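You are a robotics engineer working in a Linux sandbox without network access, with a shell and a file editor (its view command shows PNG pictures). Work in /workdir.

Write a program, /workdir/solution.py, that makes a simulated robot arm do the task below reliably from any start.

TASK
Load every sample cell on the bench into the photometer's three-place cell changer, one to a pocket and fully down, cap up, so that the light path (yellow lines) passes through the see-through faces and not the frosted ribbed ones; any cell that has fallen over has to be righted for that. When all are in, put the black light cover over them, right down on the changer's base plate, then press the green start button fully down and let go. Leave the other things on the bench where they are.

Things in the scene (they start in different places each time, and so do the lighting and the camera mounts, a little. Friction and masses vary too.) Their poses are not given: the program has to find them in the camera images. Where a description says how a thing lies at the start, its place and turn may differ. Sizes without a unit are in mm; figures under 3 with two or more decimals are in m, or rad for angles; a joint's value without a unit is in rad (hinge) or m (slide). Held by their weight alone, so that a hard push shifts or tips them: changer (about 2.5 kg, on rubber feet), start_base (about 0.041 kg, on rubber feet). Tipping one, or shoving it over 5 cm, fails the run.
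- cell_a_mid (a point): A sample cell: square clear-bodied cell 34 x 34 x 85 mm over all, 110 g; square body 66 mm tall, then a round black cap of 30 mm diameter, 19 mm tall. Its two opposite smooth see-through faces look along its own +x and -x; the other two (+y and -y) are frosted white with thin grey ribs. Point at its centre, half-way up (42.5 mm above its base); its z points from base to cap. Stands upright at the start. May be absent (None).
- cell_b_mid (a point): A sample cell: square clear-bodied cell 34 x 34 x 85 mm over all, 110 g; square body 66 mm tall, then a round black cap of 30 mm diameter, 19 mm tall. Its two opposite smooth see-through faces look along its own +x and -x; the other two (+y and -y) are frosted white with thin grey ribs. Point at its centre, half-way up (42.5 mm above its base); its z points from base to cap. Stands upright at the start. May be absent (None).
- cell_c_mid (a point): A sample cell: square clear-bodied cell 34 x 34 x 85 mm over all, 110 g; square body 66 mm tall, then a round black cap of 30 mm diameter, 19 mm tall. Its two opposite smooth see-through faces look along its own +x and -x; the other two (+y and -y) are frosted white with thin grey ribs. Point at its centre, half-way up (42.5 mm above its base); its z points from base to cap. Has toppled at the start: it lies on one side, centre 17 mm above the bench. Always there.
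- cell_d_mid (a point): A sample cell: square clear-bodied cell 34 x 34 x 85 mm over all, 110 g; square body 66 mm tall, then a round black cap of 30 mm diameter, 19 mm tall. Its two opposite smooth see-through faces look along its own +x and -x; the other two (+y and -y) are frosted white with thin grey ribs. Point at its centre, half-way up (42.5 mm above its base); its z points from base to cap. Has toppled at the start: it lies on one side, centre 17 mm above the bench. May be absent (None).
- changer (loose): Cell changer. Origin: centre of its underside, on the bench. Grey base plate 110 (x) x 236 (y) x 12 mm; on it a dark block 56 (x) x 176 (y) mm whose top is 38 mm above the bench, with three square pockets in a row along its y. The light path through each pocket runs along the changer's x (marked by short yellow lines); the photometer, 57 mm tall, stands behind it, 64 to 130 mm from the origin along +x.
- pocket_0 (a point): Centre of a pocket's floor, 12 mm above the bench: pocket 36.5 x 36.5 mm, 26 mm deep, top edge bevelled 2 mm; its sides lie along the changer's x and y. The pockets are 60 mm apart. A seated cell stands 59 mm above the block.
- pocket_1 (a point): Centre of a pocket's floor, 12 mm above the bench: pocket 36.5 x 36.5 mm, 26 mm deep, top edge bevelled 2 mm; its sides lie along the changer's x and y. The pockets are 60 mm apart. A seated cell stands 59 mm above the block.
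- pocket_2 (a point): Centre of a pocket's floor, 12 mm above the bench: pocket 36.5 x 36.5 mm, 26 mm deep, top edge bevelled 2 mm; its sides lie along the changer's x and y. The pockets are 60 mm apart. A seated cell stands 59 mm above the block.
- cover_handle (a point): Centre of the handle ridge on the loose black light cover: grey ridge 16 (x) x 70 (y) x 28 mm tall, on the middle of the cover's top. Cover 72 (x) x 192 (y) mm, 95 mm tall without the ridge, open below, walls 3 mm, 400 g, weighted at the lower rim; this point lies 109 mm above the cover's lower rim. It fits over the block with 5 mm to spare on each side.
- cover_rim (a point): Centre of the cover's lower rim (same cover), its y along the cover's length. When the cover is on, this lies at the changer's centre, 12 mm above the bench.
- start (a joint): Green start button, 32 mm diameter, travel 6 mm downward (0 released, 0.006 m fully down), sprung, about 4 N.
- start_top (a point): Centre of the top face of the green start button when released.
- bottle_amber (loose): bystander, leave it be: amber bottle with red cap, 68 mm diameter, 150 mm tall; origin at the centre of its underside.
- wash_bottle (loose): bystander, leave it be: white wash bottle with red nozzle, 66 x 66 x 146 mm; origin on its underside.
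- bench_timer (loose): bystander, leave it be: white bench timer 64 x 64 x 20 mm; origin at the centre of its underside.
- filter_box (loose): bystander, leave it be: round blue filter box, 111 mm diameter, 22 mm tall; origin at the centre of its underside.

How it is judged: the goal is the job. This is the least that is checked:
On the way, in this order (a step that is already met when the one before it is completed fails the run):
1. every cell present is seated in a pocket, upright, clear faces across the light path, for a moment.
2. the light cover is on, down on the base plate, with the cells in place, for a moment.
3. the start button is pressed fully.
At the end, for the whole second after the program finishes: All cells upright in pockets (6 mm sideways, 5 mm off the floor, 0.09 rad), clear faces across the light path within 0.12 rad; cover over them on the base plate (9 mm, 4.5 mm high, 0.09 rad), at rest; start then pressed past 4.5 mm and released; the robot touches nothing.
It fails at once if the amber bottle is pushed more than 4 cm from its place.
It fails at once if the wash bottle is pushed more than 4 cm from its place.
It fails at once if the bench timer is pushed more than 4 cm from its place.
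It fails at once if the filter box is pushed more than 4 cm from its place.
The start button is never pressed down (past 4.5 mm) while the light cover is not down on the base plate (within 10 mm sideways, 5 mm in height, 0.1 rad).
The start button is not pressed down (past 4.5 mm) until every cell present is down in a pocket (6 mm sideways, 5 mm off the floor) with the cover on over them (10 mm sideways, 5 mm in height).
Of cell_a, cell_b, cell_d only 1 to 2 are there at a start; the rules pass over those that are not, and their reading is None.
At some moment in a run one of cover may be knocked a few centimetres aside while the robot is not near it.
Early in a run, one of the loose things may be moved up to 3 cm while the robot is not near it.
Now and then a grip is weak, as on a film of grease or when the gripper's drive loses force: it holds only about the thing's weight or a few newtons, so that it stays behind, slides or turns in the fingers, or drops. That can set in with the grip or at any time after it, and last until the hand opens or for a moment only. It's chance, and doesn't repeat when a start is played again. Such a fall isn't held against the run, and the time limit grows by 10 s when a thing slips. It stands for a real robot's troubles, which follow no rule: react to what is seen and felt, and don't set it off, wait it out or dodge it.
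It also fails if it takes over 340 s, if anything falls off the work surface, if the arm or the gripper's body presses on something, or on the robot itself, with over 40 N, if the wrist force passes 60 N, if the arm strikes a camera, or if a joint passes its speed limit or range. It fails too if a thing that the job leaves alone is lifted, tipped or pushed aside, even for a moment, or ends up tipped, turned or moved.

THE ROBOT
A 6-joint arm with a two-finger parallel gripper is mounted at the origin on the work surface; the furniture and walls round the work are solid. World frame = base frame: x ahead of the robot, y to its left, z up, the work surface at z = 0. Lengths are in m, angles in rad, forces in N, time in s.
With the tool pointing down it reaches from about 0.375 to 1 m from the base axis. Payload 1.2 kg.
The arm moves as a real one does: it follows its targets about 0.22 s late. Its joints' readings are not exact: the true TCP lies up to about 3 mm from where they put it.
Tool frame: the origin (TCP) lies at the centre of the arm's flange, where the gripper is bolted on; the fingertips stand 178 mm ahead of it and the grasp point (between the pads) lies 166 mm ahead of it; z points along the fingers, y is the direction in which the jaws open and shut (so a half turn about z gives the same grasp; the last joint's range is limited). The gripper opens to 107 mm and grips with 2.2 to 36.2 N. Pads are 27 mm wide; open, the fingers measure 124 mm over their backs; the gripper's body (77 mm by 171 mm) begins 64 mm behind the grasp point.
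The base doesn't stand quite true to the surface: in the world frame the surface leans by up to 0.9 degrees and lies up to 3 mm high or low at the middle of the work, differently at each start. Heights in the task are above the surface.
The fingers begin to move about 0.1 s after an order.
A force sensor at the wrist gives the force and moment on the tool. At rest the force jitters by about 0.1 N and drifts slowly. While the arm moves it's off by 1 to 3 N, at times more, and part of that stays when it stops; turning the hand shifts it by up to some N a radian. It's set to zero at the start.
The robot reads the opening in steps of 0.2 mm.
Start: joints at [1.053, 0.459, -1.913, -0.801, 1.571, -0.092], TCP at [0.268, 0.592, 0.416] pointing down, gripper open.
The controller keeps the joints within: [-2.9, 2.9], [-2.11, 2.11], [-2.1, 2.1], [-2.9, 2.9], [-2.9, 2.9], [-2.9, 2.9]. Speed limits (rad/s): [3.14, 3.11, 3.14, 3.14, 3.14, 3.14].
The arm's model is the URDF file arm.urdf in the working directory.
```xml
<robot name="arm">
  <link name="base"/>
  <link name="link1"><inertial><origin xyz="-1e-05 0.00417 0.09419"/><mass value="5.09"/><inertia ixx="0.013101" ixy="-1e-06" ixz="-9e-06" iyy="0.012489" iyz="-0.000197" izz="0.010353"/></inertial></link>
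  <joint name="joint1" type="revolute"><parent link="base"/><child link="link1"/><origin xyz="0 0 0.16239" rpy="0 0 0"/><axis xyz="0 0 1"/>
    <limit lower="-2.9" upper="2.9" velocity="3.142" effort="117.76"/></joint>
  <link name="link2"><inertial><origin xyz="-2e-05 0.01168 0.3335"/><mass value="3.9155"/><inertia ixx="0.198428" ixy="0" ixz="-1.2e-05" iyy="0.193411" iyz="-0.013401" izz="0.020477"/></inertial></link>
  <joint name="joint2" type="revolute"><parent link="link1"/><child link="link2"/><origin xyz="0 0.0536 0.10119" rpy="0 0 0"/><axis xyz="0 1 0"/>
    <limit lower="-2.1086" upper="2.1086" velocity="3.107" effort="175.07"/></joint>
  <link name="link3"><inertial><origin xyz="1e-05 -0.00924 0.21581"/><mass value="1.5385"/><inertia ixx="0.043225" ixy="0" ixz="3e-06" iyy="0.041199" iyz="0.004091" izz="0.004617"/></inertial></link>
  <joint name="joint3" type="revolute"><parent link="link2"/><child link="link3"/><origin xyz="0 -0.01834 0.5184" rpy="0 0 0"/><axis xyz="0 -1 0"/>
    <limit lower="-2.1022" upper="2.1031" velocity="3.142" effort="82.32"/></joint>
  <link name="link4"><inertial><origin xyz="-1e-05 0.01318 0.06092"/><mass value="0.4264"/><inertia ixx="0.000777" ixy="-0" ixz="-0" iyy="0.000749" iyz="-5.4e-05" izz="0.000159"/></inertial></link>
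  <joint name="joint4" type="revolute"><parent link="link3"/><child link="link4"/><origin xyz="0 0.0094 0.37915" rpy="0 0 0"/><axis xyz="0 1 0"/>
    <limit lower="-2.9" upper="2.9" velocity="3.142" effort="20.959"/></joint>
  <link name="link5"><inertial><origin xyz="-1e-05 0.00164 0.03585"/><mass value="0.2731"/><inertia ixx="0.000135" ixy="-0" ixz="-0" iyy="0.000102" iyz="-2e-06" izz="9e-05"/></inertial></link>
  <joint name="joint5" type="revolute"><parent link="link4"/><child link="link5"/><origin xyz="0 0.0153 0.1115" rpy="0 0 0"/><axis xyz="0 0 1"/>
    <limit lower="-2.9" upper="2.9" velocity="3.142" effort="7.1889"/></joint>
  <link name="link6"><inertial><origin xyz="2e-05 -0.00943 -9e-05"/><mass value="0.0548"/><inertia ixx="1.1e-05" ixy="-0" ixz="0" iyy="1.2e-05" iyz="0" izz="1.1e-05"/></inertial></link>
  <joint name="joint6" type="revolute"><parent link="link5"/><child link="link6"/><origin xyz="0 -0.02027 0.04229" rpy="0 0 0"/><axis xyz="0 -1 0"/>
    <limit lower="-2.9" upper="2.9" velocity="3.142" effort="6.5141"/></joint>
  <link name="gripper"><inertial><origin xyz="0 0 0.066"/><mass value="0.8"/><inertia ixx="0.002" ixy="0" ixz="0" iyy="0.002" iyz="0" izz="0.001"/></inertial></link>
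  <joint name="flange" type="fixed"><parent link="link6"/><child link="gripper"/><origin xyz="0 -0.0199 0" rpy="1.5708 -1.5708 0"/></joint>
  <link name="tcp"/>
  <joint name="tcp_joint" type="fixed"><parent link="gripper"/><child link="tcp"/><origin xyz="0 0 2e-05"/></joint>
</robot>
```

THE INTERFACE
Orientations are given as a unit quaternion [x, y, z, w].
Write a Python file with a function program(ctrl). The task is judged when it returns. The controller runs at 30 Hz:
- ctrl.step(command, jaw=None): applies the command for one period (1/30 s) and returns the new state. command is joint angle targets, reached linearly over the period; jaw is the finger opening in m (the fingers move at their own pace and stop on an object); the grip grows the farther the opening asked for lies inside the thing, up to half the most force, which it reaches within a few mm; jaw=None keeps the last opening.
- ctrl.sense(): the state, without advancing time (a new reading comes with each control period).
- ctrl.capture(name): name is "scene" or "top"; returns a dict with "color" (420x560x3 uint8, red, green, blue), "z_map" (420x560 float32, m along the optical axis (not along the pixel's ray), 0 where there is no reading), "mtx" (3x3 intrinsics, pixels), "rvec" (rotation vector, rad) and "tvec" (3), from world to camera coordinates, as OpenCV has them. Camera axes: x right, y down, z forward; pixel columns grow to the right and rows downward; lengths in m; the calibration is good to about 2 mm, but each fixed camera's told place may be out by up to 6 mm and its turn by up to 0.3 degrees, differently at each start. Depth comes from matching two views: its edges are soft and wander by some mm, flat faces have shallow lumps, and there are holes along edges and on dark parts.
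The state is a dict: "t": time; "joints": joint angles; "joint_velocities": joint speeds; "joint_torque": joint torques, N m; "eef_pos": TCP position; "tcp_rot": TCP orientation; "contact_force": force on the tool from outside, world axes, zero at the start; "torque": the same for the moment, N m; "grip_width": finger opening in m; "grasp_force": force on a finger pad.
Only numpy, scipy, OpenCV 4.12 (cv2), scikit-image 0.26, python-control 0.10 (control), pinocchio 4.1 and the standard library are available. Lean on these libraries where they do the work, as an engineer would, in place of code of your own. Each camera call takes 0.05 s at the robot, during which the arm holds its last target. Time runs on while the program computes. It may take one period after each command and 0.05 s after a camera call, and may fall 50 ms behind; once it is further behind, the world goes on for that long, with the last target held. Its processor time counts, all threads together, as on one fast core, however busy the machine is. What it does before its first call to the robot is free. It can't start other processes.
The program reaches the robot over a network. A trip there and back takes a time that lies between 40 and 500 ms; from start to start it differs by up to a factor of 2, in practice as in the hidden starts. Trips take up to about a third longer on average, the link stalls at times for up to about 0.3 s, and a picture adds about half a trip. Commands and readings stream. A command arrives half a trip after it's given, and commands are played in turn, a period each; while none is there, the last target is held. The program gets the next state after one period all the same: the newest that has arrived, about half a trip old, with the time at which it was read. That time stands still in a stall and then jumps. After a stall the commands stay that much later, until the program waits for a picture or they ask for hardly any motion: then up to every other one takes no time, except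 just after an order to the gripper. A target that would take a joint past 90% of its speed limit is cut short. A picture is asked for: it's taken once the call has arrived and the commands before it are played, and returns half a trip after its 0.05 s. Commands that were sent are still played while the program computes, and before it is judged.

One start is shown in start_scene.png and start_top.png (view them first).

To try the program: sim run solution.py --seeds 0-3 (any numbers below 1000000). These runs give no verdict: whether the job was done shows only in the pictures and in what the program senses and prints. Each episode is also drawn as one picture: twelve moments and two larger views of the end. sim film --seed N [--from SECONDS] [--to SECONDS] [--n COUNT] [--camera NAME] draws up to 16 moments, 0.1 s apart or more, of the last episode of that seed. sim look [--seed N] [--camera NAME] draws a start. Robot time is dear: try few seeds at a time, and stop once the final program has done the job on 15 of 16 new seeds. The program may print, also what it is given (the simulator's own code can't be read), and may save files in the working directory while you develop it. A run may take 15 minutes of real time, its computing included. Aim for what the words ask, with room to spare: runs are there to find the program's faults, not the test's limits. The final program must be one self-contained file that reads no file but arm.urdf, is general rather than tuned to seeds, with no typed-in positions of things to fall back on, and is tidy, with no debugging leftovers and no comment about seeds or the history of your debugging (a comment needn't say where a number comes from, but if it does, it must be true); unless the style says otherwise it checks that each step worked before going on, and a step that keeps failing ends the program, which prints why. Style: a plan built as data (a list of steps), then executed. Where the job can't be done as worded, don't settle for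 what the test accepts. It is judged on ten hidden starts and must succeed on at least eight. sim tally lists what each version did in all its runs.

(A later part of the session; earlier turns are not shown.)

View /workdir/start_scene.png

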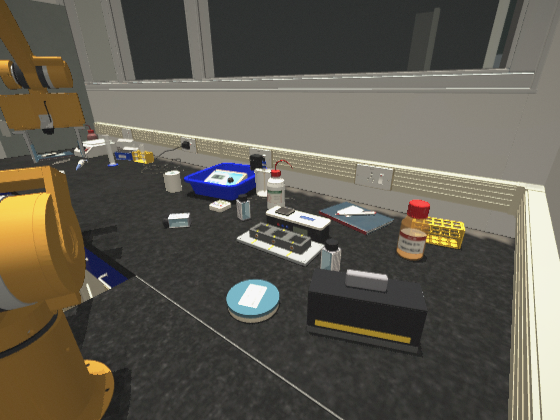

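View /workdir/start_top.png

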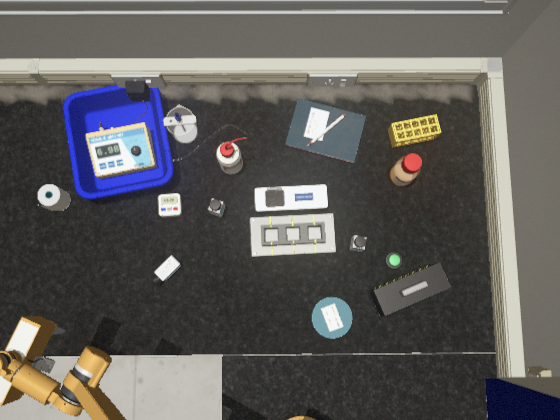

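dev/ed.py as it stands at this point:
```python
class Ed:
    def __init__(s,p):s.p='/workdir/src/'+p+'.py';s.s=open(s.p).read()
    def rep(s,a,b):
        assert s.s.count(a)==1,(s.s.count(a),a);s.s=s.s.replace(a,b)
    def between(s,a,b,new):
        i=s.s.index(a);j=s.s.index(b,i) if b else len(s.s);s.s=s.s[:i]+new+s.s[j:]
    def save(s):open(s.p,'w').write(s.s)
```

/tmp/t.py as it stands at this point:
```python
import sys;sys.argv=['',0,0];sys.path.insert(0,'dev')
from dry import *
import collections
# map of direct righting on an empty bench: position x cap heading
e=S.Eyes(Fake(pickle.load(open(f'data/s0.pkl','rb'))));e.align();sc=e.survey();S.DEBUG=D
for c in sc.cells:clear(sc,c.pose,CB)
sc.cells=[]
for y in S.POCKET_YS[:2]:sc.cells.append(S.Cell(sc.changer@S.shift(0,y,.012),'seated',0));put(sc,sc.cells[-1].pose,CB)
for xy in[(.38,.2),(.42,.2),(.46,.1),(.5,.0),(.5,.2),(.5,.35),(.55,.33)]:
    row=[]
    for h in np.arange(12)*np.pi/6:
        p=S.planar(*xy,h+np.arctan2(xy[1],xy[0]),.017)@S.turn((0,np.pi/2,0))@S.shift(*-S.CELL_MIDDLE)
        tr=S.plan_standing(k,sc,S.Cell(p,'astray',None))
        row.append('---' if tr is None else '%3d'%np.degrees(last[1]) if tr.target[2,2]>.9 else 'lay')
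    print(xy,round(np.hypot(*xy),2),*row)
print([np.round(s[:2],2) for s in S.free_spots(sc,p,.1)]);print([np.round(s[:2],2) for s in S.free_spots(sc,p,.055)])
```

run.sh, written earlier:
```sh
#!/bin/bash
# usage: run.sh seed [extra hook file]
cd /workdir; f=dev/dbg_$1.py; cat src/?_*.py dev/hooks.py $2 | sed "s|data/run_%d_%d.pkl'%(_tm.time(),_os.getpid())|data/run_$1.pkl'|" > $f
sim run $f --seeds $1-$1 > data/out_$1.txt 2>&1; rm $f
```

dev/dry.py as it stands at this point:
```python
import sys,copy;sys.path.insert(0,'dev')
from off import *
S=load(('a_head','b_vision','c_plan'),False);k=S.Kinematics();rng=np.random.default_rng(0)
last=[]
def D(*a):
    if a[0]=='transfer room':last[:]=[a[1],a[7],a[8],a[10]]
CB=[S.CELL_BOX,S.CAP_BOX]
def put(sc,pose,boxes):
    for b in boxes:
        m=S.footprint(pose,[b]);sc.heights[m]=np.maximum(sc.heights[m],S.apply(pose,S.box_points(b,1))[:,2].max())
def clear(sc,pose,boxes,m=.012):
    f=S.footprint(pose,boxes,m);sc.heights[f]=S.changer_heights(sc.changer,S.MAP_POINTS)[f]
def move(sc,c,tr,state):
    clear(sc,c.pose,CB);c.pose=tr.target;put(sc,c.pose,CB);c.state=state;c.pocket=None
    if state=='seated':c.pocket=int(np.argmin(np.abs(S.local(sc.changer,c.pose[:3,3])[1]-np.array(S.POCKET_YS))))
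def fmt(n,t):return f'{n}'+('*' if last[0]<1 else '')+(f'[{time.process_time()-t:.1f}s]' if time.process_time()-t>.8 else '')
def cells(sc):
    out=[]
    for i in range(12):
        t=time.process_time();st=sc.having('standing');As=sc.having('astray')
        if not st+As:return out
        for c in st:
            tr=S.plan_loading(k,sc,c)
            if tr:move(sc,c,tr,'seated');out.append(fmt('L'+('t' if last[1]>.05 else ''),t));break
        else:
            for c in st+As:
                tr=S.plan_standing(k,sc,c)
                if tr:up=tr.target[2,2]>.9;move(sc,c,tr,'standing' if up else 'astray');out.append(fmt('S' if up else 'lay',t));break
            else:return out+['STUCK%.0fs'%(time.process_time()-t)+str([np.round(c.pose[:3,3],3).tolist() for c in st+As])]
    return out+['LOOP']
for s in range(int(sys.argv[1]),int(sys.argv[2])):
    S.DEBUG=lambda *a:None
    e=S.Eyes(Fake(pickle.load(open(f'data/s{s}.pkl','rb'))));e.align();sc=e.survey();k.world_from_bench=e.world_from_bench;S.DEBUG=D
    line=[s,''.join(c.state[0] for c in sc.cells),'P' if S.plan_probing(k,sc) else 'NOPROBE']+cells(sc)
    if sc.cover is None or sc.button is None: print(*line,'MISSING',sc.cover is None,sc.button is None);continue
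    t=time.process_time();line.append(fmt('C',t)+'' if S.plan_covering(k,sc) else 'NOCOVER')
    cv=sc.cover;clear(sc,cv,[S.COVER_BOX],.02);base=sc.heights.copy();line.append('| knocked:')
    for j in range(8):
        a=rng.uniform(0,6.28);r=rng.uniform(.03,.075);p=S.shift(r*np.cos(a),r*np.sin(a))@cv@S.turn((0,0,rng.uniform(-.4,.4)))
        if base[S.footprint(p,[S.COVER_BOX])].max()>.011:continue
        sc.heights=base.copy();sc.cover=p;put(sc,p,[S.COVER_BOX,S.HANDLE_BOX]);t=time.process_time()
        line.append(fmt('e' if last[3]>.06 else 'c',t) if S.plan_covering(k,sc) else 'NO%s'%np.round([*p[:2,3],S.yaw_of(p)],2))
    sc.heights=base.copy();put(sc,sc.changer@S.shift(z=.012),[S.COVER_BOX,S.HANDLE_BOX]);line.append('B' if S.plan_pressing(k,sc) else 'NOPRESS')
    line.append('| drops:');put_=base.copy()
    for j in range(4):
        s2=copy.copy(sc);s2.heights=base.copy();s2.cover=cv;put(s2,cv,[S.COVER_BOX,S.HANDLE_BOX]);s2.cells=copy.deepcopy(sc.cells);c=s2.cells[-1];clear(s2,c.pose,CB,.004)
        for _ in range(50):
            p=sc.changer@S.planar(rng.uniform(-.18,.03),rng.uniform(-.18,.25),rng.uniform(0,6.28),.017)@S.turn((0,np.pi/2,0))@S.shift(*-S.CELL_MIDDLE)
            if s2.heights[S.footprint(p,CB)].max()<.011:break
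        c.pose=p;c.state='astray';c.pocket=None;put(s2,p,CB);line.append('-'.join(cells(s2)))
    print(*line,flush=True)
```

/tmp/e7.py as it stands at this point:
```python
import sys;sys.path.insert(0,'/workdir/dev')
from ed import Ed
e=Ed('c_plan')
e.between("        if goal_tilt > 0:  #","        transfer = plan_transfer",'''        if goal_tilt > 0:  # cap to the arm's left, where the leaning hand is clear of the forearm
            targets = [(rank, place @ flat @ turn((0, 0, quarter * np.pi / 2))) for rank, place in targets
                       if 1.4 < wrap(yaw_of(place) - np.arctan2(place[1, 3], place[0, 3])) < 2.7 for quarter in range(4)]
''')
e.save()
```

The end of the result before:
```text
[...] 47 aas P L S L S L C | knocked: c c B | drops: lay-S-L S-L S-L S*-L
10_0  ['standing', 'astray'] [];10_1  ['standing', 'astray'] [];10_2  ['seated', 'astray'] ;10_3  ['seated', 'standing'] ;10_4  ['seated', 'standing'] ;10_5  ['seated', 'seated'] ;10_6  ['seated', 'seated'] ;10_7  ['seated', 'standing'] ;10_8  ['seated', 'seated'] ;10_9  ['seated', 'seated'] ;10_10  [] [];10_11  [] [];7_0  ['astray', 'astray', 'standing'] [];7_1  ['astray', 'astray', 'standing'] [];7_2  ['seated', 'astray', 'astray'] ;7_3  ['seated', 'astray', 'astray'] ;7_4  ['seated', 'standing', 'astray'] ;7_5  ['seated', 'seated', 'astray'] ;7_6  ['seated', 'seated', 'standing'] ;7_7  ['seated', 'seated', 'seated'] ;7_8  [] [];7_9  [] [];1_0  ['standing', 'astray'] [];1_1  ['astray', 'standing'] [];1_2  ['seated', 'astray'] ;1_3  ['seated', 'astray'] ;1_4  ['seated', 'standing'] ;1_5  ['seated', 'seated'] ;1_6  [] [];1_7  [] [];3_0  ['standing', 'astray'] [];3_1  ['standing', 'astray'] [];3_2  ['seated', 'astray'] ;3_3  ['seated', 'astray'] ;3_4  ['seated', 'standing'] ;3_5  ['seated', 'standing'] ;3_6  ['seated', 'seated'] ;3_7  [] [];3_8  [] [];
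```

```bash
cd /workdir; export OPENBLAS_NUM_THREADS=1; sed "s/if tr:up=tr.target\[2,2\]>.9;/if tr:up=tr.target[2,2]>.9;(i in(2,3,4) and not up and print('   lay',np.round(c.pose[:3,3],3),'cap',np.round(c.pose[:3,2],2),'->',np.round(tr.target[:3,3],3),'spots',len(S.free_spots(sc,c.pose,.055)),'changer',np.round(sc.changer[:2,3],2)));/" dev/dry.py > dev/dry2.py; python3 dev/dry2.py 0 12 | grep -B3 LOOP | cut -c1-170 & python3 dev/dry2.py 12 24 | grep -B3 LOOP | cut -c1-170 & python3 dev/dry2.py 24 33 | grep -B3 LOOP | cut -c1-170; wait
```

```bash
cd /workdir; cat src/c_plan.py | sed -n '95,330p'
```

```text
   lay [0.425 0.087 0.017] cap [-0.87  0.5   0.  ] -> [0.425 0.087 0.017] spots 10 changer [ 0.54 -0.05]
   lay [0.425 0.087 0.017] cap [-0.87  0.5   0.  ] -> [0.425 0.087 0.017] spots 10 changer [ 0.54 -0.05]
   lay [0.425 0.087 0.017] cap [-0.87  0.5   0.  ] -> [0.425 0.087 0.017] spots 10 changer [ 0.54 -0.05]
8 sas P L L S L C | knocked: c c c c B | drops: lay*-lay[1.0s]-lay[0.9s]-lay[0.9s]-lay[1.0s]-lay[1.0s]-lay-lay[1.0s]-lay[0.9s]-lay[0.8s]-lay[1.0s]-lay[1.0s]-LOOP S-L S-L 
   lay [0.425 0.079 0.017] cap [-0.87  0.5   0.  ] -> [0.425 0.079 0.017] spots 10 changer [0.55 0.03]
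   lay [0.425 0.079 0.017] cap [-0.87  0.5   0.  ] -> [0.425 0.079 0.017] spots 10 changer [0.55 0.03]
   lay [0.425 0.079 0.017] cap [-0.87  0.5   0.  ] -> [0.425 0.079 0.017] spots 10 changer [0.55 0.03]
22 aaa P S L S L S L C | knocked: c c c c B | drops: lay-S-L S-L S-L lay-lay[0.8s]-lay[0.9s]-lay[0.9s]-lay[0.9s]-lay[0.8s]-lay-lay-lay-lay-lay-lay[1.1s]-LOOP
   lay [0.425 0.079 0.017] cap [-0.87  0.5   0.  ] -> [0.425 0.079 0.017] spots 10 changer [ 0.54 -0.01]
   lay [0.425 0.079 0.017] cap [-0.87  0.5   0.  ] -> [0.425 0.079 0.017] spots 10 changer [ 0.54 -0.01]
   lay [0.425 0.079 0.017] cap [-0.87  0.5   0.  ] -> [0.425 0.079 0.017] spots 10 changer [ 0.54 -0.01]
27 aas P L S L lay S L C | knocked: c B | drops: S-L S-L lay-S-L lay-lay[1.4s]-lay[1.3s]-lay[1.2s]-lay[1.3s]-lay[1.1s]-lay[1.3s]-lay[1.1s]-lay[1.2s]-lay[1.3s]-lay[1.1s]-l
--
   lay [0.429 0.059 0.017] cap [-0.87  0.5   0.  ] -> [0.429 0.059 0.017] spots 10 changer [0.55 0.02]
   lay [0.429 0.059 0.017] cap [-0.87  0.5   0.  ] -> [0.429 0.059 0.017] spots 10 changer [0.55 0.02]
   lay [0.429 0.059 0.017] cap [-0.87  0.5   0.  ] -> [0.429 0.059 0.017] spots 10 changer [0.55 0.02]
31 aas P L S L S L C | knocked: c c c c c B | drops: lay[1.3s]-lay[1.2s]-lay[1.2s]-lay[1.3s]-lay[1.2s]-lay[1.2s]-lay-lay-lay-lay-lay-lay-LOOP S-L S-L S-L
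--
   lay [0.418 0.192 0.017] cap [-1.  0.  0.] -> [0.418 0.192 0.017] spots 10 changer [0.53 0.06]
   lay [0.418 0.192 0.017] cap [-1.  0.  0.] -> [0.418 0.192 0.017] spots 10 changer [0.53 0.06]
   lay [0.418 0.192 0.017] cap [-1.  0.  0.] -> [0.418 0.192 0.017] spots 10 changer [0.53 0.06]
32 asa P L S L lay S L C | knocked: c c c c c B | drops: S-L S-L lay-lay-lay-lay[0.9s]-lay-lay-lay-lay-lay[0.8s]-lay[0.8s]-lay[0.9s]-lay[0.8s]-LOOP S*-L
```

```text

# ---------------------------------------------------------------- motion planning

class Obstacles:
    """The height map as something to keep away from."""

    RADII = np.array([0.0, 0.004, 0.008, 0.012, 0.016, 0.024, 0.032])
    FINGER_ROOM, BODY_ROOM, LOAD_ROOM = 0.007, 0.016, 0.022

    def __init__(self, scene, without, extra_room=0.0):
        heights = np.where(without, 0, scene.heights)
        heights = np.maximum(heights, changer_heights(scene.changer, MAP_POINTS, pockets=False))
        for cell in scene.having("seated"):
            under = footprint(cell.pose, [CELL_BOX])
            heights[under] = np.maximum(heights[under], PLATE_TOP + CELL_HEIGHT)
        heights = np.where(heights > 0.009, heights, -1).astype(np.float32)
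        self.grown = np.dstack([cv2.dilate(heights, disc(r)) for r in self.RADII])
        self.extra_room = extra_room

    def clearance(self, points):
        return np.maximum(self.RADII - 0.002, points[..., 2:] - self.grown[map_index(points)]).min()

    def room(self, kin, path, opening):
        """The share of the wanted room that the arm has along a path."""
        fingers = FINGER_POINTS + (0, opening / 2, 0)
        fingers = np.vstack([fingers, fingers * (1, -1, 1)])
        least = np.inf
        for q in path:
            tool, wrist, forearm = kin.frames(q)
            tips, hand = apply(tool, fingers), apply(tool, HAND_POINTS)
            body = np.vstack([hand, apply(wrist, WRIST_POINTS)])
            if tips[:, 2].min() < 0.003 or body[:, 2].min() < 0.015:
                return 0.0
            if box_distance(FOREARM_BOX, local(forearm, hand)).min() < 0.004:
                return 0.0
            least = min(least, self.clearance(tips) / (self.FINGER_ROOM + self.extra_room),
                        self.clearance(body) / (self.BODY_ROOM + self.extra_room))
            if least <= 0:
                break
        return least

    def load_room(self, kin, path, load):
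        """The same for points that the tool carries."""
        points = np.array([apply(kin.tool(q), load) for q in path])
        return min(self.clearance(points), points[..., 2].min()) / self.LOAD_ROOM


def joint_line(start, end):
    return np.linspace(start, end, 2 + int(np.abs(end - start).max() / 0.06))


def raised(pose, height):
    return shift(z=height - pose[2, 3]) @ pose


@dataclass
class Access:
    """The way between the parking place and a tool pose, as joint paths that start at the pose."""
    rise: np.ndarray        # up to a hover just clear of the thing
    climb: np.ndarray       # on to the travel height
    travel: np.ndarray      # on to the parking place


@dataclass
class Planner:
    kin: Kinematics
    obstacles: Obstacles
    room: float     # share of the wanted room to insist on

    def clear(self, path, opening):
        return path is not None and self.obstacles.room(self.kin, path, opening) >= self.room

    def access(self, q, rise, opening):
        if q is None or not self.clear([q], opening):
            return None
        pose = self.kin.tool(q)
        hover = self.kin.within_reach(shift(z=rise) @ pose)
        up = self.kin.line(q, hover)
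        if not self.clear(up, opening):
            return None
        climb = self.kin.line(up[-1], self.kin.within_reach(raised(pose, max(TRAVEL_HEIGHT, hover[2, 3] + 0.01))))
        if not self.clear(climb, opening):
            return None
        travel = joint_line(climb[-1], PARK)
        return Access(up, climb, travel) if self.clear(travel[::2], opening) else None

    def route(self, q, end, lift, opening, load=None, pivot=(0, 0, 0)):
        """Joint paths up, across and down from q to a tool pose, as low as the obstacles allow; or None."""
        start = self.kin.tool(q)
        lowest = max(start[2, 3] + lift, end[2, 3] + 0.004)
        for height in np.arange(lowest, 0.32, 0.012):
            above = [raised(pose, height) for pose in (start, end)]
            above = [self.kin.within_reach(pose, apply(pose, pivot)) for pose in above]
            up = self.kin.line(q, above[0])
            across = None if up is None else self.kin.line(up[-1], above[1])
            down = None if across is None else self.kin.line(across[-1], end)
            if down is None:
                return None
            if load is not None and self.obstacles.load_room(self.kin, across, load) < self.room:
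                continue
            if self.clear(across, opening):
                return [up, across, down] if self.clear(up, opening) and self.clear(down, opening) else None
        return None


@dataclass
class Grasp:
    pose: np.ndarray    # the tool, in the thing's frame
    width: float
    spare: float        # how much wider the jaws open

    @property
    def opening(self):
        return self.width + self.spare


@dataclass
class Transfer:
    grasp: Grasp
    pick: Access
    carry: list         # joint paths from the pick to a little above the place
    target: np.ndarray  # where the thing goes
    leave: Access
    release: float      # opening for letting go

    @property
    def place(self):
        return self.target @ self.grasp.pose


def plan_transfer(kin, scene, pose, boxes, grasps, targets, entry):
    """The first grasp and target that work. targets(grasp) lists poses for the thing, best first.

    The carry ends the height entry above the target; the rest of the way is felt for.
    """
    obstacles = Obstacles(scene, footprint(pose, boxes, 0.009))
    shape = np.vstack([box_points(box, 0.018) for box in boxes])

    def rise(thing, tool):
        return apply(thing, shape)[:, 2].max() - tool[2, 3] + 0.04

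    for room in (1.0, 0.45):
        planner = Planner(kin, obstacles, room)
        for grasp in grasps:
            tool = pose @ grasp.pose
            pick = planner.access(kin.solve(tool), rise(pose, tool), grasp.opening)
            if pick is None:
                continue
            release, routes = grasp.width + min(grasp.spare, 0.022), 0
            for target in targets(grasp):
                place = target @ grasp.pose
                if planner.access(kin.solve(place), rise(target, place), release) is None:
                    continue
                carry = planner.route(pick.rise[0], shift(z=entry) @ place, 0.035, grasp.width,
                                      local(grasp.pose, shape), local(grasp.pose, np.zeros(3)))
                leave = carry and planner.access(kin.solve(place, carry[-1][-1]), rise(target, place), release)
                if leave:
                    DEBUG("transfer room", room, "from", pose[:3, 3], "to", target[:3, 3], "tilts", tilt_of(tool @ POINTING_DOWN), tilt_of(place @ POINTING_DOWN), "open", grasp.opening, "q", pick.rise[0], leave.rise[0], "level", kin.tool(carry[1][0])[2, 3])
                    return Transfer(grasp, pick, carry, target, leave, release)
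                routes += 1
                if routes == 4:
                    break
    return None


def cell_grasps(pose, goal_tilt):
    """Grasps on a cell, best first: those that need little tilt of the tool, here and with its axis at goal_tilt."""
    upright = tilt_of(pose) < 0.6
    # A lying cell is taken a little above its axis, to keep the fingertips off the bench or a low neighbour.
    lifts = (0.0,) if upright else (0.0055, 0.018)
    upward = pose[2, :3] * (1, 1, 0)
    found = []
    for quarter, pitch in product(range(4), np.radians(np.arange(-165, 181, 15))):
        grasp = planar(0, 0, quarter * np.pi / 2, 0.052 if upright else 0.042) @ turn((0, pitch, 0)) @ POINTING_DOWN
        here = pose @ grasp
        tilts = tilt_of(here @ POINTING_DOWN), abs(abs(pitch) - goal_tilt)
        if abs(here[2, 1]) > 0.72 or tilts[0] > 1.1 or tilts[1] > 1.45:
            continue
        for lift, spare in product(lifts, (0.03, 0.016)):
            cost = max(tilts) + abs(here[2, 1]) + 0.1 * (quarter % 2 == 0) + 0.2 * (spare < 0.02) + (lift > 0.01)
            found.append((cost, Grasp(shift(*lift * upward) @ grasp, CELL_WIDTH, spare)))
    if goal_tilt > 0 and abs(pose[2, 2]) < 0.3:  # by its two ends, if its sides are hemmed in
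        for quarter, sign in product(range(4), (1, -1)):
            grasp = planar(0, 0, quarter * np.pi / 2, CELL_HEIGHT / 2) @ turn((sign * np.pi / 2, 0, 0))
            if (pose @ grasp)[2, 2] < -0.72:
                found.append((0.9, Grasp(shift(*lifts[0] * upward) @ grasp, CELL_HEIGHT, 0.02)))
    return [grasp for _, grasp in sorted(found, key=lambda entry: entry[0])]


def free_spots(scene, pose, room):
    """Places on the bench with room round them and in sight of the side camera, nearest the cell and changer first."""
    heights = np.where(footprint(pose, [CELL_BOX, CAP_BOX], 0.009), 0, scene.heights)
    heights = np.maximum(heights, changer_heights(scene.changer, MAP_POINTS))
    gap = ndimage.distance_transform_edt((heights < 0.01) & (scene.heights > -0.02)) * MAP_STEP
    gap_to_tall = ndimage.distance_transform_edt(heights < 0.1) * MAP_STEP
    radius = np.hypot(MAP_POINTS[..., 0], MAP_POINTS[..., 1])
    cost = (0.5 * np.linalg.norm(MAP_POINTS - pose[:3, 3], axis=-1) - 1.5 * np.minimum(gap, 0.09)
            + np.linalg.norm(MAP_POINTS - scene.changer[:3, 3], axis=-1))
    cost[(gap < room) | (gap_to_tall < 0.12) | (radius < 0.4) | (radius > 0.66) | (MAP_POINTS[..., 0] < 0.36)] = np.inf
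    spots = []
    while len(spots) < 10 and np.isfinite(cost.min()):
        spot = MAP_POINTS[np.unravel_index(np.argmin(cost), MAP_SHAPE)]
        sight = np.linspace(spot + (0, 0, 0.035), scene.side.pose[:3, 3], 100)[:45]
        hidden = (heights[map_index(sight)] > sight[:, 2]).any()
        cost[np.linalg.norm(MAP_POINTS - spot, axis=-1) < (0.02 if hidden else 0.05)] = np.inf
        if not hidden:
            spots.append(spot)
    return spots


def by_turning(pose, grasp, targets):
    """The targets at which the tool points downward with level jaws, those needing little turning first."""
    def cost(entry):
        rank, target = entry
        return rank + np.linalg.norm(pin.log3(target[:3, :3] @ pose[:3, :3].T))

    usable = [(rank, target) for rank, target in targets
              if (target @ grasp.pose)[2, 2] < -0.1 and abs((target @ grasp.pose)[2, 1]) < 0.1]
    return [target for _, target in sorted(usable, key=cost)]


def plan_standing(kin, scene, cell):
    """Put a cell upright on a free spot or, if the wrist cannot do that in one go, lay it down there."""
    flat = shift(z=CELL_WIDTH / 2) @ turn((0, np.pi / 2, 0)) @ shift(*-CELL_MIDDLE)
    for goal_tilt, room in ((0.0, 0.055), (np.pi / 2, 0.1), (np.pi / 2, 0.06)):
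        targets = [(0.3 * rank, planar(*spot[:2], yaw)) for rank, spot in enumerate(free_spots(scene, cell.pose, room))
                   for yaw in np.arange(12) * np.pi / 6]
        if goal_tilt > 0:  # cap to the arm's left, where the leaning hand is clear of the forearm
            targets = [(rank, place @ flat @ turn((0, 0, quarter * np.pi / 2))) for rank, place in targets
                       if 1.4 < wrap(yaw_of(place) - np.arctan2(place[1, 3], place[0, 3])) < 2.7 for quarter in range(4)]
        transfer = plan_transfer(kin, scene, cell.pose, [CELL_BOX, CAP_BOX], cell_grasps(cell.pose, goal_tilt),
                                 lambda grasp: by_turning(cell.pose, grasp, targets), 0.028)
        if transfer:
            return transfer
    return None
```

```bash
cd /workdir; export OPENBLAS_NUM_THREADS=1; cat > /tmp/e8.py <<'E'
import sys;sys.path.insert(0,'/workdir/dev')
from ed import Ed
e=Ed('c_plan')
e.rep('if routes == 4:','if routes == 15:')
e.save()
E
python3 /tmp/e8.py; for i in 0 12 24 36; do python3 dev/dry.py $i $((i+12)) > /tmp/dry$i.txt 2>&1 & done; wait; cat /tmp/dry{0,12,24,36}.txt | grep -E "LOOP|STUCK|NO|MISS|s\]|rror" | cut -c1-170
```

```text
3 sa P L S L C | knocked: c c c c c B | drops: S-L S-L S-L STUCK0s[[0.53, -0.26, 0.017]]
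4 aas P L S L S L C | knocked: c c B | drops: STUCK0s[[0.418, -0.062, 0.017]] S*-L S-L S-L
8 sas P L L S L C | knocked: c c c c B | drops: lay*-lay[1.3s]-lay[1.4s]-lay[1.3s]-lay[1.3s]-lay[1.3s]-lay[1.3s]-lay[0.9s]-lay[0.8s]-lay[0.8s]-lay[0.9s]-lay[1.0s]-LOOP S-
10 sa P L S L C | knocked: c c B | drops: lay-S-L S-L S-L STUCK0s[[0.53, -0.176, 0.017]]
17 as P L S L C | knocked: c B | drops: STUCK0s[[0.593, -0.18, 0.017]] S-L S*-L S*-L
20 as P L S L C* | knocked: B | drops: STUCK3s[[0.538, -0.004, 0.017]] S-L lay-S-L S-L
22 aaa P S L S L S L C | knocked: c c c c B | drops: lay-S-L S-L S-L lay-lay[0.8s]-lay[0.8s]-lay[0.8s]-lay[0.8s]-lay[0.8s]-lay[0.9s]-lay[0.8s]-lay[0.8s]-lay[1.0s]-lay[0.9
27 aas P L S L lay S L C | knocked: c B | drops: S-L S-L lay-S-L lay-lay[0.8s]-lay-lay-lay-lay-lay-lay[0.9s]-lay[1.1s]-lay[1.0s]-lay[0.9s]-lay-LOOP
31 aas P L S L S L C | knocked: c c c c c B | drops: lay[1.0s]-lay[1.1s]-lay[1.2s]-lay[1.2s]-lay[0.9s]-lay-lay-lay-lay-lay-lay-lay-LOOP S-L S-L S-L
32 asa P L S L lay S L C | knocked: c c c c c B | drops: S-L S-L lay-lay-lay-lay-lay-lay-lay-lay-lay-lay-lay-lay-LOOP S*-L
44 aa P S[1.0s] L lay S L C | knocked: B | drops: lay*-S-L S-L S-L S-L
```

```bash
cd /workdir; cat > /tmp/t.py <<'E'
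import sys;sys.argv=['',0,0];sys.path.insert(0,'dev')
from dry import *
import collections
e=S.Eyes(Fake(pickle.load(open(f'data/s22.pkl','rb'))));e.align();sc=e.survey();k.world_from_bench=e.world_from_bench;S.DEBUG=D
cells(sc);c=sc.cells[-1];clear(sc,c.pose,CB,.004);c.state='astray'
p=S.planar(.425,.079,np.radians(150),.017)@S.turn((0,np.pi/2,0))@S.shift(*-S.CELL_MIDDLE)
p=S.shift(*(np.array([.425,.079,.017])-p[:3,3]))@p;c.pose=p;put(sc,p,CB)
print(S.apply(p,S.CELL_MIDDLE),[np.round(s[:2],2) for s in S.free_spots(sc,p,.055)])
ob=S.Obstacles(sc,S.footprint(p,CB,.009));pl=S.Planner(k,ob,1.)
for g in S.cell_grasps(p,0)[:14]:
    t=p@g.pose;q=k.solve(t);print(round(S.tilt_of(t@S.POINTING_DOWN),2),None if q is None else (np.round(q,2),ob.room(k,[q],g.opening),pl.access(q,.05,g.opening) is not None))
E
python3 /tmp/t.py
```

```text
[0.3882 0.1003 0.017 ] [array([0.4 , 0.06]), array([0.43, 0.02]), array([0.4 , 0.12]), array([0.4 , 0.17]), array([0.43, 0.21]), array([0.48, 0.23]), array([0.53, 0.24]), array([0.38, 0.21]), array([0.58, 0.24]), array([0.43, 0.26])]
0.79 None
0.79 None
0.79 None
0.79 None
0.52 (array([ 0.29,  0.81, -2.07,  1.47, -1.2 ,  0.74]), np.float64(9.145796166764274), False)
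0.52 (array([ 0.29,  0.81, -2.07,  1.47, -1.2 , -2.4 ]), np.float64(9.145735154607268), False)
1.05 None
1.05 None
0.52 (array([ 0.29,  0.81, -2.07,  1.47, -1.2 ,  0.74]), np.float64(9.145796166764274), False)
0.52 (array([ 0.29,  0.81, -2.07,  1.47, -1.2 , -2.4 ]), np.float64(9.145735154607268), False)
1.05 None
1.05 None
0.26 (array([ 0.19,  0.84, -1.96,  1.71, -1.4 , -2.44]), np.float64(7.4781769050912805), True)
0.26 (array([ 0.19,  0.84, -1.96,  1.71, -1.4 ,  0.7 ]), np.float64(7.478225129171224), True)
```

```bash
cd /workdir; export OPENBLAS_NUM_THREADS=1; cat > /tmp/e9.py <<'E'
import sys;sys.path.insert(0,'/workdir/dev')
from ed import Ed
e=Ed('c_plan')
e.rep('if routes == 15:','if routes == 8:')
e.rep('''scene.changer[:3, 3], axis=-1))
    cost[''','''scene.changer[:3, 3], axis=-1) + 3 * np.maximum(0.48 - radius, 0))
    cost[''')
e.rep('while len(spots) < 10','while len(spots) < 14')
e.rep('place[0, 3])) < 2.7 for','place[0, 3])) < 2.3 for')
e.save()
E
python3 /tmp/e9.py; for i in 0 12 24 36; do python3 dev/dry.py $i $((i+12)) > /tmp/dry$i.txt 2>&1 & done; wait; cat /tmp/dry{0,12,24,36}.txt | grep -E "LOOP|STUCK|NO|MISS|s\]|rror|lay-lay|lay lay" | cut -c1-170
cat > dev/x_drop2.py <<'E'
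_rng=np.random.default_rng();_D={'n':0,'cov':0,'until':None,'dist':None,'held':False}
_LOG=LOG;_J=[]
_Job=Job
class Job(_Job):
    def __init__(s,c):super().__init__(c);_J.append(s)
    def carry_out(s,tr,pd):
        cover=abs(tr.grasp.width-.034)>.005;_D['goal']=tr.place[:2,3];_D['dist']=None
        if cover and _D['cov']<1:_D['cov']+=1;_D['dist']=_rng.uniform(.04,.2)
        elif not cover and tr.target[2,3]>.01 and tr.target[2,2]>.9 and _D['n']<2:_D['n']+=1;_D['dist']=_rng.uniform(.02,.1)
        super().carry_out(tr,pd)
def LOG(arm):
    _LOG(arm);t=arm.state['t']
    if arm.held_width is not None and _D['dist'] and np.linalg.norm(arm.kin.tool(arm.q)[:2,3]-_D['goal'])<_D['dist']:
        print('       DROP',t,_D['dist']);_D['dist']=None;_D['until']=t+.45;_D['jaw']=arm.jaw;arm.jaw=arm.held_width+.002
    if _D['until'] and t>_D['until']:
        _D['until']=None
        if arm.held_width is not None:arm.jaw=_D['jaw']
E
for s in 15 18 24 39; do dev/run.sh $s dev/x_drop2.py & done; wait; for s in 15 18 24 39; do grep -vE "align|probing|^1 run|printed:|grip [0-9.]+ 0.0|transfer room 1.0|offset|   seated|cover\?" data/out_$s.txt | sed -E 's/ q \[.*level/ level/; s/^ +/  /' | uniq | cut -c1-170; done
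```

```text
3 sa P L S L C | knocked: c c c c c B | drops: S-L S-L S-L STUCK0s[[0.53, -0.26, 0.017]]
4 aas P L S L S L C | knocked: c c B | drops: STUCK0s[[0.418, -0.062, 0.017]] S*-L S-L S-L
10 sa P L S L C | knocked: c c B | drops: lay-S-L S-L S-L STUCK0s[[0.53, -0.176, 0.017]]
17 as P L S L C | knocked: c B | drops: STUCK0s[[0.593, -0.18, 0.017]] S-L S*-L S*-L
20 as P L S L C* | knocked: B | drops: STUCK1s[[0.538, -0.004, 0.017]] S-L lay-S-L S-L
31 aas P L S L S L C | knocked: c c c c c B | drops: lay[1.2s]-S-L S-L S-L S-L
seed 15: ran (197.62 s, 6.74 s of it while the program computed)
  peaks (forces smoothed over 0.04 s; joint_speed as a share of its limit): {'wrist_N': 13.23, 'joint_speed': 0.7}
  survey [('astray', [0.517, 0.15, 0.017]), ('standing', [0.516, 0.284, -0.0])] cover [ 0.0169 -0.3381  0.    ] False
  2.5 s  survey the bench: done
  survey [('astray', [0.517, 0.15, 0.017]), ('standing', [0.516, 0.284, -0.0])] cover [ 0.0169 -0.3381  0.    ] False
  26.8 s  touch the changer: done
  DROP 35.5333 0.04480310729216019
  36.7 s  load a cell: the thing slipped out of the fingers
  survey [('astray', [0.517, 0.15, 0.017]), ('astray', [0.627, 0.117, 0.017])] cover [-0.049  -0.3637  0.    ] False
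  set down True -0.0
  survey [('standing', [0.505, 0.08, -0.0]), ('astray', [0.627, 0.117, 0.017])] cover [-0.049  -0.3637  0.    ] False
  55.2 s  right a cell: done
  DROP 63.25 0.07625509176480101
  64.4 s  load a cell: the thing slipped out of the fingers
  survey [('astray', [0.584, 0.048, 0.017]), ('astray', [0.627, 0.117, 0.017])] cover [-0.0491 -0.3636  0.    ] False
  set down True -0.003
  survey [('standing', [0.497, 0.019, 0.0]), ('astray', [0.627, 0.117, 0.017])] cover [-0.049  -0.3637  0.    ] False
  83.7 s  right a cell: done
  insert 97.9833 True height 0.0001 push [ 0.5959 -0.0012  9.7732] aside [0. 0.] grip 18.0722
  survey [('seated', [0.633, -0.022, 0.012]), ('astray', [0.627, 0.117, 0.017])] cover [-0.049  -0.3637  0.    ] False
  101.3 s  load a cell: done
  set down True 0.0006
  survey [('seated', [0.633, -0.022, 0.012]), ('astray', [0.489, 0.001, 0.017])] cover [-0.049  -0.3636  0.    ] False
  117.4 s  right a cell: the cell is not standing yet
  survey [('seated', [0.633, -0.022, 0.012]), ('astray', [0.489, 0.001, 0.017])] cover [-0.049  -0.3636  0.    ] False
  set down True -0.0002
  survey [('seated', [0.633, -0.022, 0.012]), ('standing', [0.5, 0.052, 0.0])] cover [-0.049  -0.3637  0.    ] False
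  134.1 s  right a cell: done
  insert 148.4833 True height -0.0 push [ 0.3259 -0.0264  8.9588] aside [0. 0.] grip 18.0299
  survey [('seated', [0.633, -0.022, 0.012]), ('seated', [0.644, 0.037, 0.012])] cover [-0.049  -0.3637  0.    ] False
  151.6 s  load a cell: done
  DROP 161.4083 0.16993773539216792
  162.5 s  put the cover on: the thing slipped out of the fingers
  survey [('seated', [0.633, -0.022, 0.012]), ('seated', [0.643, 0.037, 0.012])] cover [-0.0159 -0.1547  0.0211] False
  insert 181.3 True height -0.0004 push [ 0.6279  0.8651 11.3764] aside [0. 0.] grip 18.1002
  survey [('seated', [0.633, -0.022, 0.012]), ('seated', [0.643, 0.037, 0.012])] cover [-0.0014 -0.0007  0.012 ] True
  184.2 s  put the cover on: done
  travel 0.0061
  survey [('seated', [0.633, -0.022, 0.012]), ('seated', [0.643, 0.037, 0.012])] cover [-0.0018 -0.0007  0.012 ] True
  195.4 s  press start: done
  195.4 s  the cells are loaded and covered, and start has been pressed
seed 15 drawn, picture: /workdir/pics/film_66_15.png
seed 18: ran (163.66 s, 4.97 s of it while the program computed)
  peaks (forces smoothed over 0.04 s; joint_speed as a share of its limit): {'wrist_N': 13.65, 'joint_speed': 0.7}
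  survey [('astray', [0.582, 0.23, 0.017]), ('standing', [0.677, 0.239, 0.0])] cover [ 0.0289 -0.3181  0.    ] False
  2.6 s  survey the bench: done
  survey [('astray', [0.582, 0.23, 0.017]), ('standing', [0.677, 0.239, 0.0])] cover [ 0.087  -0.3045  0.    ] False
  25.9 s  touch the changer: done
  DROP 34.2417 0.08198912205234886
  35.4 s  load a cell: the thing slipped out of the fingers
  survey [('astray', [0.582, 0.23, 0.017]), ('astray', [0.626, 0.128, 0.017])] cover [ 0.087  -0.3045  0.    ] False
  set down True -0.0007
  survey [('standing', [0.525, 0.164, 0.0]), ('astray', [0.626, 0.128, 0.017])] cover [ 0.087  -0.3045  0.    ] False
  54.2 s  right a cell: done
  DROP 62.05 0.099683334449816
  63.2 s  load a cell: the thing slipped out of the fingers
  survey [('standing', [0.571, 0.109, -0.0]), ('astray', [0.626, 0.128, 0.017])] cover [ 0.087  -0.3045  0.    ] False
  insert 80.3417 True height 0.0004 push [0.3456 0.144  9.4537] aside [0. 0.] grip 17.8368
  survey [('seated', [0.607, 0.019, 0.012]), ('astray', [0.626, 0.128, 0.017])] cover [ 0.087  -0.3045  0.    ] False
  83.4 s  load a cell: done
  transfer room 0.45 from [0.6263 0.1278 0.017 ] to [0.64 0.16 0.  ] tilts 0.2618 1.309 open 0.064 level 0.0749
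  set down True 0.0002
  survey [('seated', [0.607, 0.019, 0.012]), ('standing', [0.642, 0.159, -0.0])] cover [ 0.087  -0.3045  0.    ] False
  99.0 s  right a cell: done
  insert 114.8167 True height 0.0012 push [ 0.4161  0.0307 10.149 ] aside [0. 0.] grip 17.9095
  survey [('seated', [0.597, -0.04, 0.012]), ('seated', [0.607, 0.019, 0.012])] cover [ 0.087  -0.3045  0.    ] False
  118.0 s  load a cell: done
  DROP 127.2167 0.14658156058954736
  128.3 s  put the cover on: the thing slipped out of the fingers
  survey [('seated', [0.597, -0.041, 0.012]), ('seated', [0.607, 0.019, 0.012])] cover [ 0.0282 -0.1731  0.0186] False
  insert 146.875 True height -0.0011 push [-1.5442  0.1656 10.9438] aside [0. 0.] grip 18.0853
  survey [('seated', [0.597, -0.041, 0.012]), ('seated', [0.607, 0.019, 0.012])] cover [ 0.    -0.001  0.012] True
  149.7 s  put the cover on: done
  travel 0.0062
  survey [('seated', [0.597, -0.041, 0.012]), ('seated', [0.607, 0.019, 0.012])] cover [ 0.0001 -0.001   0.012 ] True
  161.4 s  press start: done
  161.4 s  the cells are loaded and covered, and start has been pressed
seed 18 drawn, picture: /workdir/pics/film_65_18.png
seed 24: ran (119.55 s, 7.93 s of it while the program computed)
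  peaks (forces smoothed over 0.04 s; joint_speed as a share of its limit): {'wrist_N': 11.22, 'joint_speed': 0.69}
  survey [('astray', [0.46, 0.392, 0.017]), ('standing', [0.498, 0.244, 0.0]), ('standing', [0.526, -0.158, 0.0])] cover [ 0.0329 -0.269   0.    ] False
  2.6 s  survey the bench: done
  survey [('astray', [0.46, 0.392, 0.017]), ('standing', [0.498, 0.244, -0.0]), ('standing', [0.526, -0.158, 0.0])] cover [ 0.0329 -0.269   0.    ] False
  29.7 s  touch the changer: done
  DROP 38.225 0.05961438236142759
  39.4 s  load a cell: the thing slipped out of the fingers
  survey [('astray', [0.46, 0.392, 0.017]), ('standing', [0.526, -0.158, 0.0]), ('standing', [0.566, 0.147, 0.012])] cover [ 0.0334 -0.2695  0.    ] False
  DROP 50.95 0.09430692707882862
  52.4 s  load a cell: the thing slipped out of the fingers
  survey [('astray', [0.46, 0.392, 0.017]), ('astray', [0.559, -0.092, 0.017]), ('standing', [0.565, 0.147, 0.012])] cover [-0.009  -0.2536  0.    ] False
  insert 67.325 True height 0.0254 push [ 1.543  -2.5948  9.9446] aside [0. 0.] grip 17.3178
  contact [-0.0047  0.0152] [-0.2761  0.8931] 10.1977
  insert 72.6917 True height 0.0 push [-4.6865  0.6085 10.3234] aside [ 0.0006 -0.0019] grip 17.2423
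  survey [('seated', [0.591, 0.099, 0.012]), ('astray', [0.46, 0.392, 0.017]), ('astray', [0.559, -0.092, 0.017])] cover [-0.0094 -0.253   0.    ] False
  75.7 s  load a cell: done
  set down True -0.0014
  survey [('seated', [0.591, 0.099, 0.012]), ('standing', [0.522, 0.243, 0.0]), ('astray', [0.559, -0.092, 0.017])] cover [-0.0094 -0.253   0.    ] False
  91.3 s  right a cell: done
  insert 107.1083 True height 0.0007 push [ 0.0561  0.1507 10.1341] aside [0. 0.] grip 18.044
  survey [('seated', [0.592, 0.039, 0.012]), ('seated', [0.591, 0.099, 0.012]), ('astray', [0.559, -0.092, 0.017])] cover [-0.0094 -0.2529  0.    ] False
  110.2 s  load a cell: done
  110.2 s  right a cell: there is no clear way to move a cell
  survey [('seated', [0.592, 0.039, 0.012]), ('seated', [0.591, 0.099, 0.012]), ('astray', [0.559, -0.092, 0.017])] cover [-0.0094 -0.253   0.    ] False
  110.2 s  right a cell: there is no clear way to move a cell
  survey [('seated', [0.592, 0.039, 0.012]), ('seated', [0.591, 0.099, 0.012]), ('astray', [0.559, -0.092, 0.017])] cover [-0.0094 -0.253   0.    ] False
  110.2 s  right a cell: there is no clear way to move a cell
  survey [('seated', [0.592, 0.039, 0.012]), ('seated', [0.591, 0.099, 0.012]), ('astray', [0.559, -0.092, 0.017])] cover [-0.0094 -0.253   0.    ] False
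  110.2 s  right a cell: there is no clear way to move a cell
  survey [('seated', [0.592, 0.039, 0.012]), ('seated', [0.591, 0.099, 0.012]), ('astray', [0.559, -0.092, 0.017])] cover [-0.0094 -0.253   0.    ] False
  110.2 s  right a cell: there is no clear way to move a cell
  survey [('seated', [0.592, 0.039, 0.012]), ('seated', [0.591, 0.099, 0.012]), ('astray', [0.559, -0.092, 0.017])] cover [-0.0094 -0.253   0.    ] False
  110.2 s  right a cell: there is no clear way to move a cell
  survey [('seated', [0.592, 0.039, 0.012]), ('seated', [0.591, 0.099, 0.012]), ('astray', [0.559, -0.092, 0.017])] cover [-0.0094 -0.253   0.    ] False
  110.2 s  giving up, 'right a cell' has failed 6 times running
seed 24 drawn, picture: /workdir/pics/film_64_24.png
seed 39: ran (58.98 s, 6.83 s of it while the program computed)
  peaks (forces smoothed over 0.04 s; joint_speed as a share of its limit): {'wrist_N': 10.21, 'joint_speed': 0.67}
  survey [('astray', [0.593, 0.318, 0.017]), ('standing', [0.664, 0.224, 0.0])] cover [-0.014  -0.3857  0.    ] False
  2.6 s  survey the bench: done
  gone 88 58
  7.3 s  touch the changer: something has moved since the survey
  survey [('astray', [0.593, 0.318, 0.017]), ('standing', [0.683, 0.223, -0.0])] cover [-0.014  -0.3857  0.    ] False
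  survey [('astray', [0.593, 0.318, 0.017]), ('standing', [0.684, 0.223, -0.0])] cover [-0.014  -0.3857  0.    ] False
  32.5 s  touch the changer: done
  32.5 s  load a cell: there is no clear way to move a cell
  survey [('astray', [0.593, 0.318, 0.017]), ('standing', [0.684, 0.223, 0.0])] cover [-0.014  -0.3857  0.    ] False
  32.5 s  load a cell: there is no clear way to move a cell
  survey [('astray', [0.593, 0.318, 0.017]), ('standing', [0.684, 0.223, 0.0])] cover [-0.014  -0.3857  0.    ] False
  32.5 s  load a cell: there is no clear way to move a cell
  survey [('astray', [0.593, 0.318, 0.017]), ('standing', [0.684, 0.223, 0.0])] cover [-0.014  -0.3857  0.    ] False
  32.5 s  load a cell: there is no clear way to move a cell
  survey [('astray', [0.593, 0.318, 0.017]), ('standing', [0.684, 0.223, 0.0])] cover [-0.014  -0.3857  0.    ] False
  32.5 s  load a cell: there is no clear way to move a cell
  survey [('astray', [0.593, 0.318, 0.017]), ('standing', [0.683, 0.223, 0.0])] cover [-0.014  -0.3857  0.    ] False
  transfer room 0.45 from [0.6835 0.2231 0.    ] to [0.604 0.228 0.   ] tilts 1.0472 1.0472 open 0.05 level 0.087
  set down True 0.0006
  survey [('astray', [0.593, 0.318, 0.017]), ('standing', [0.604, 0.228, -0.0])] cover [-0.014  -0.3857  0.    ] False
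  55.3 s  load a cell: the cell had to be moved to where there is room first
  survey [('astray', [0.593, 0.318, 0.017]), ('standing', [0.604, 0.228, 0.0])] cover [-0.014  -0.3857  0.    ] False
  55.3 s  giving up, 'load a cell' has failed 6 times running
seed 39 drawn, picture: /workdir/pics/film_67_39.png
```

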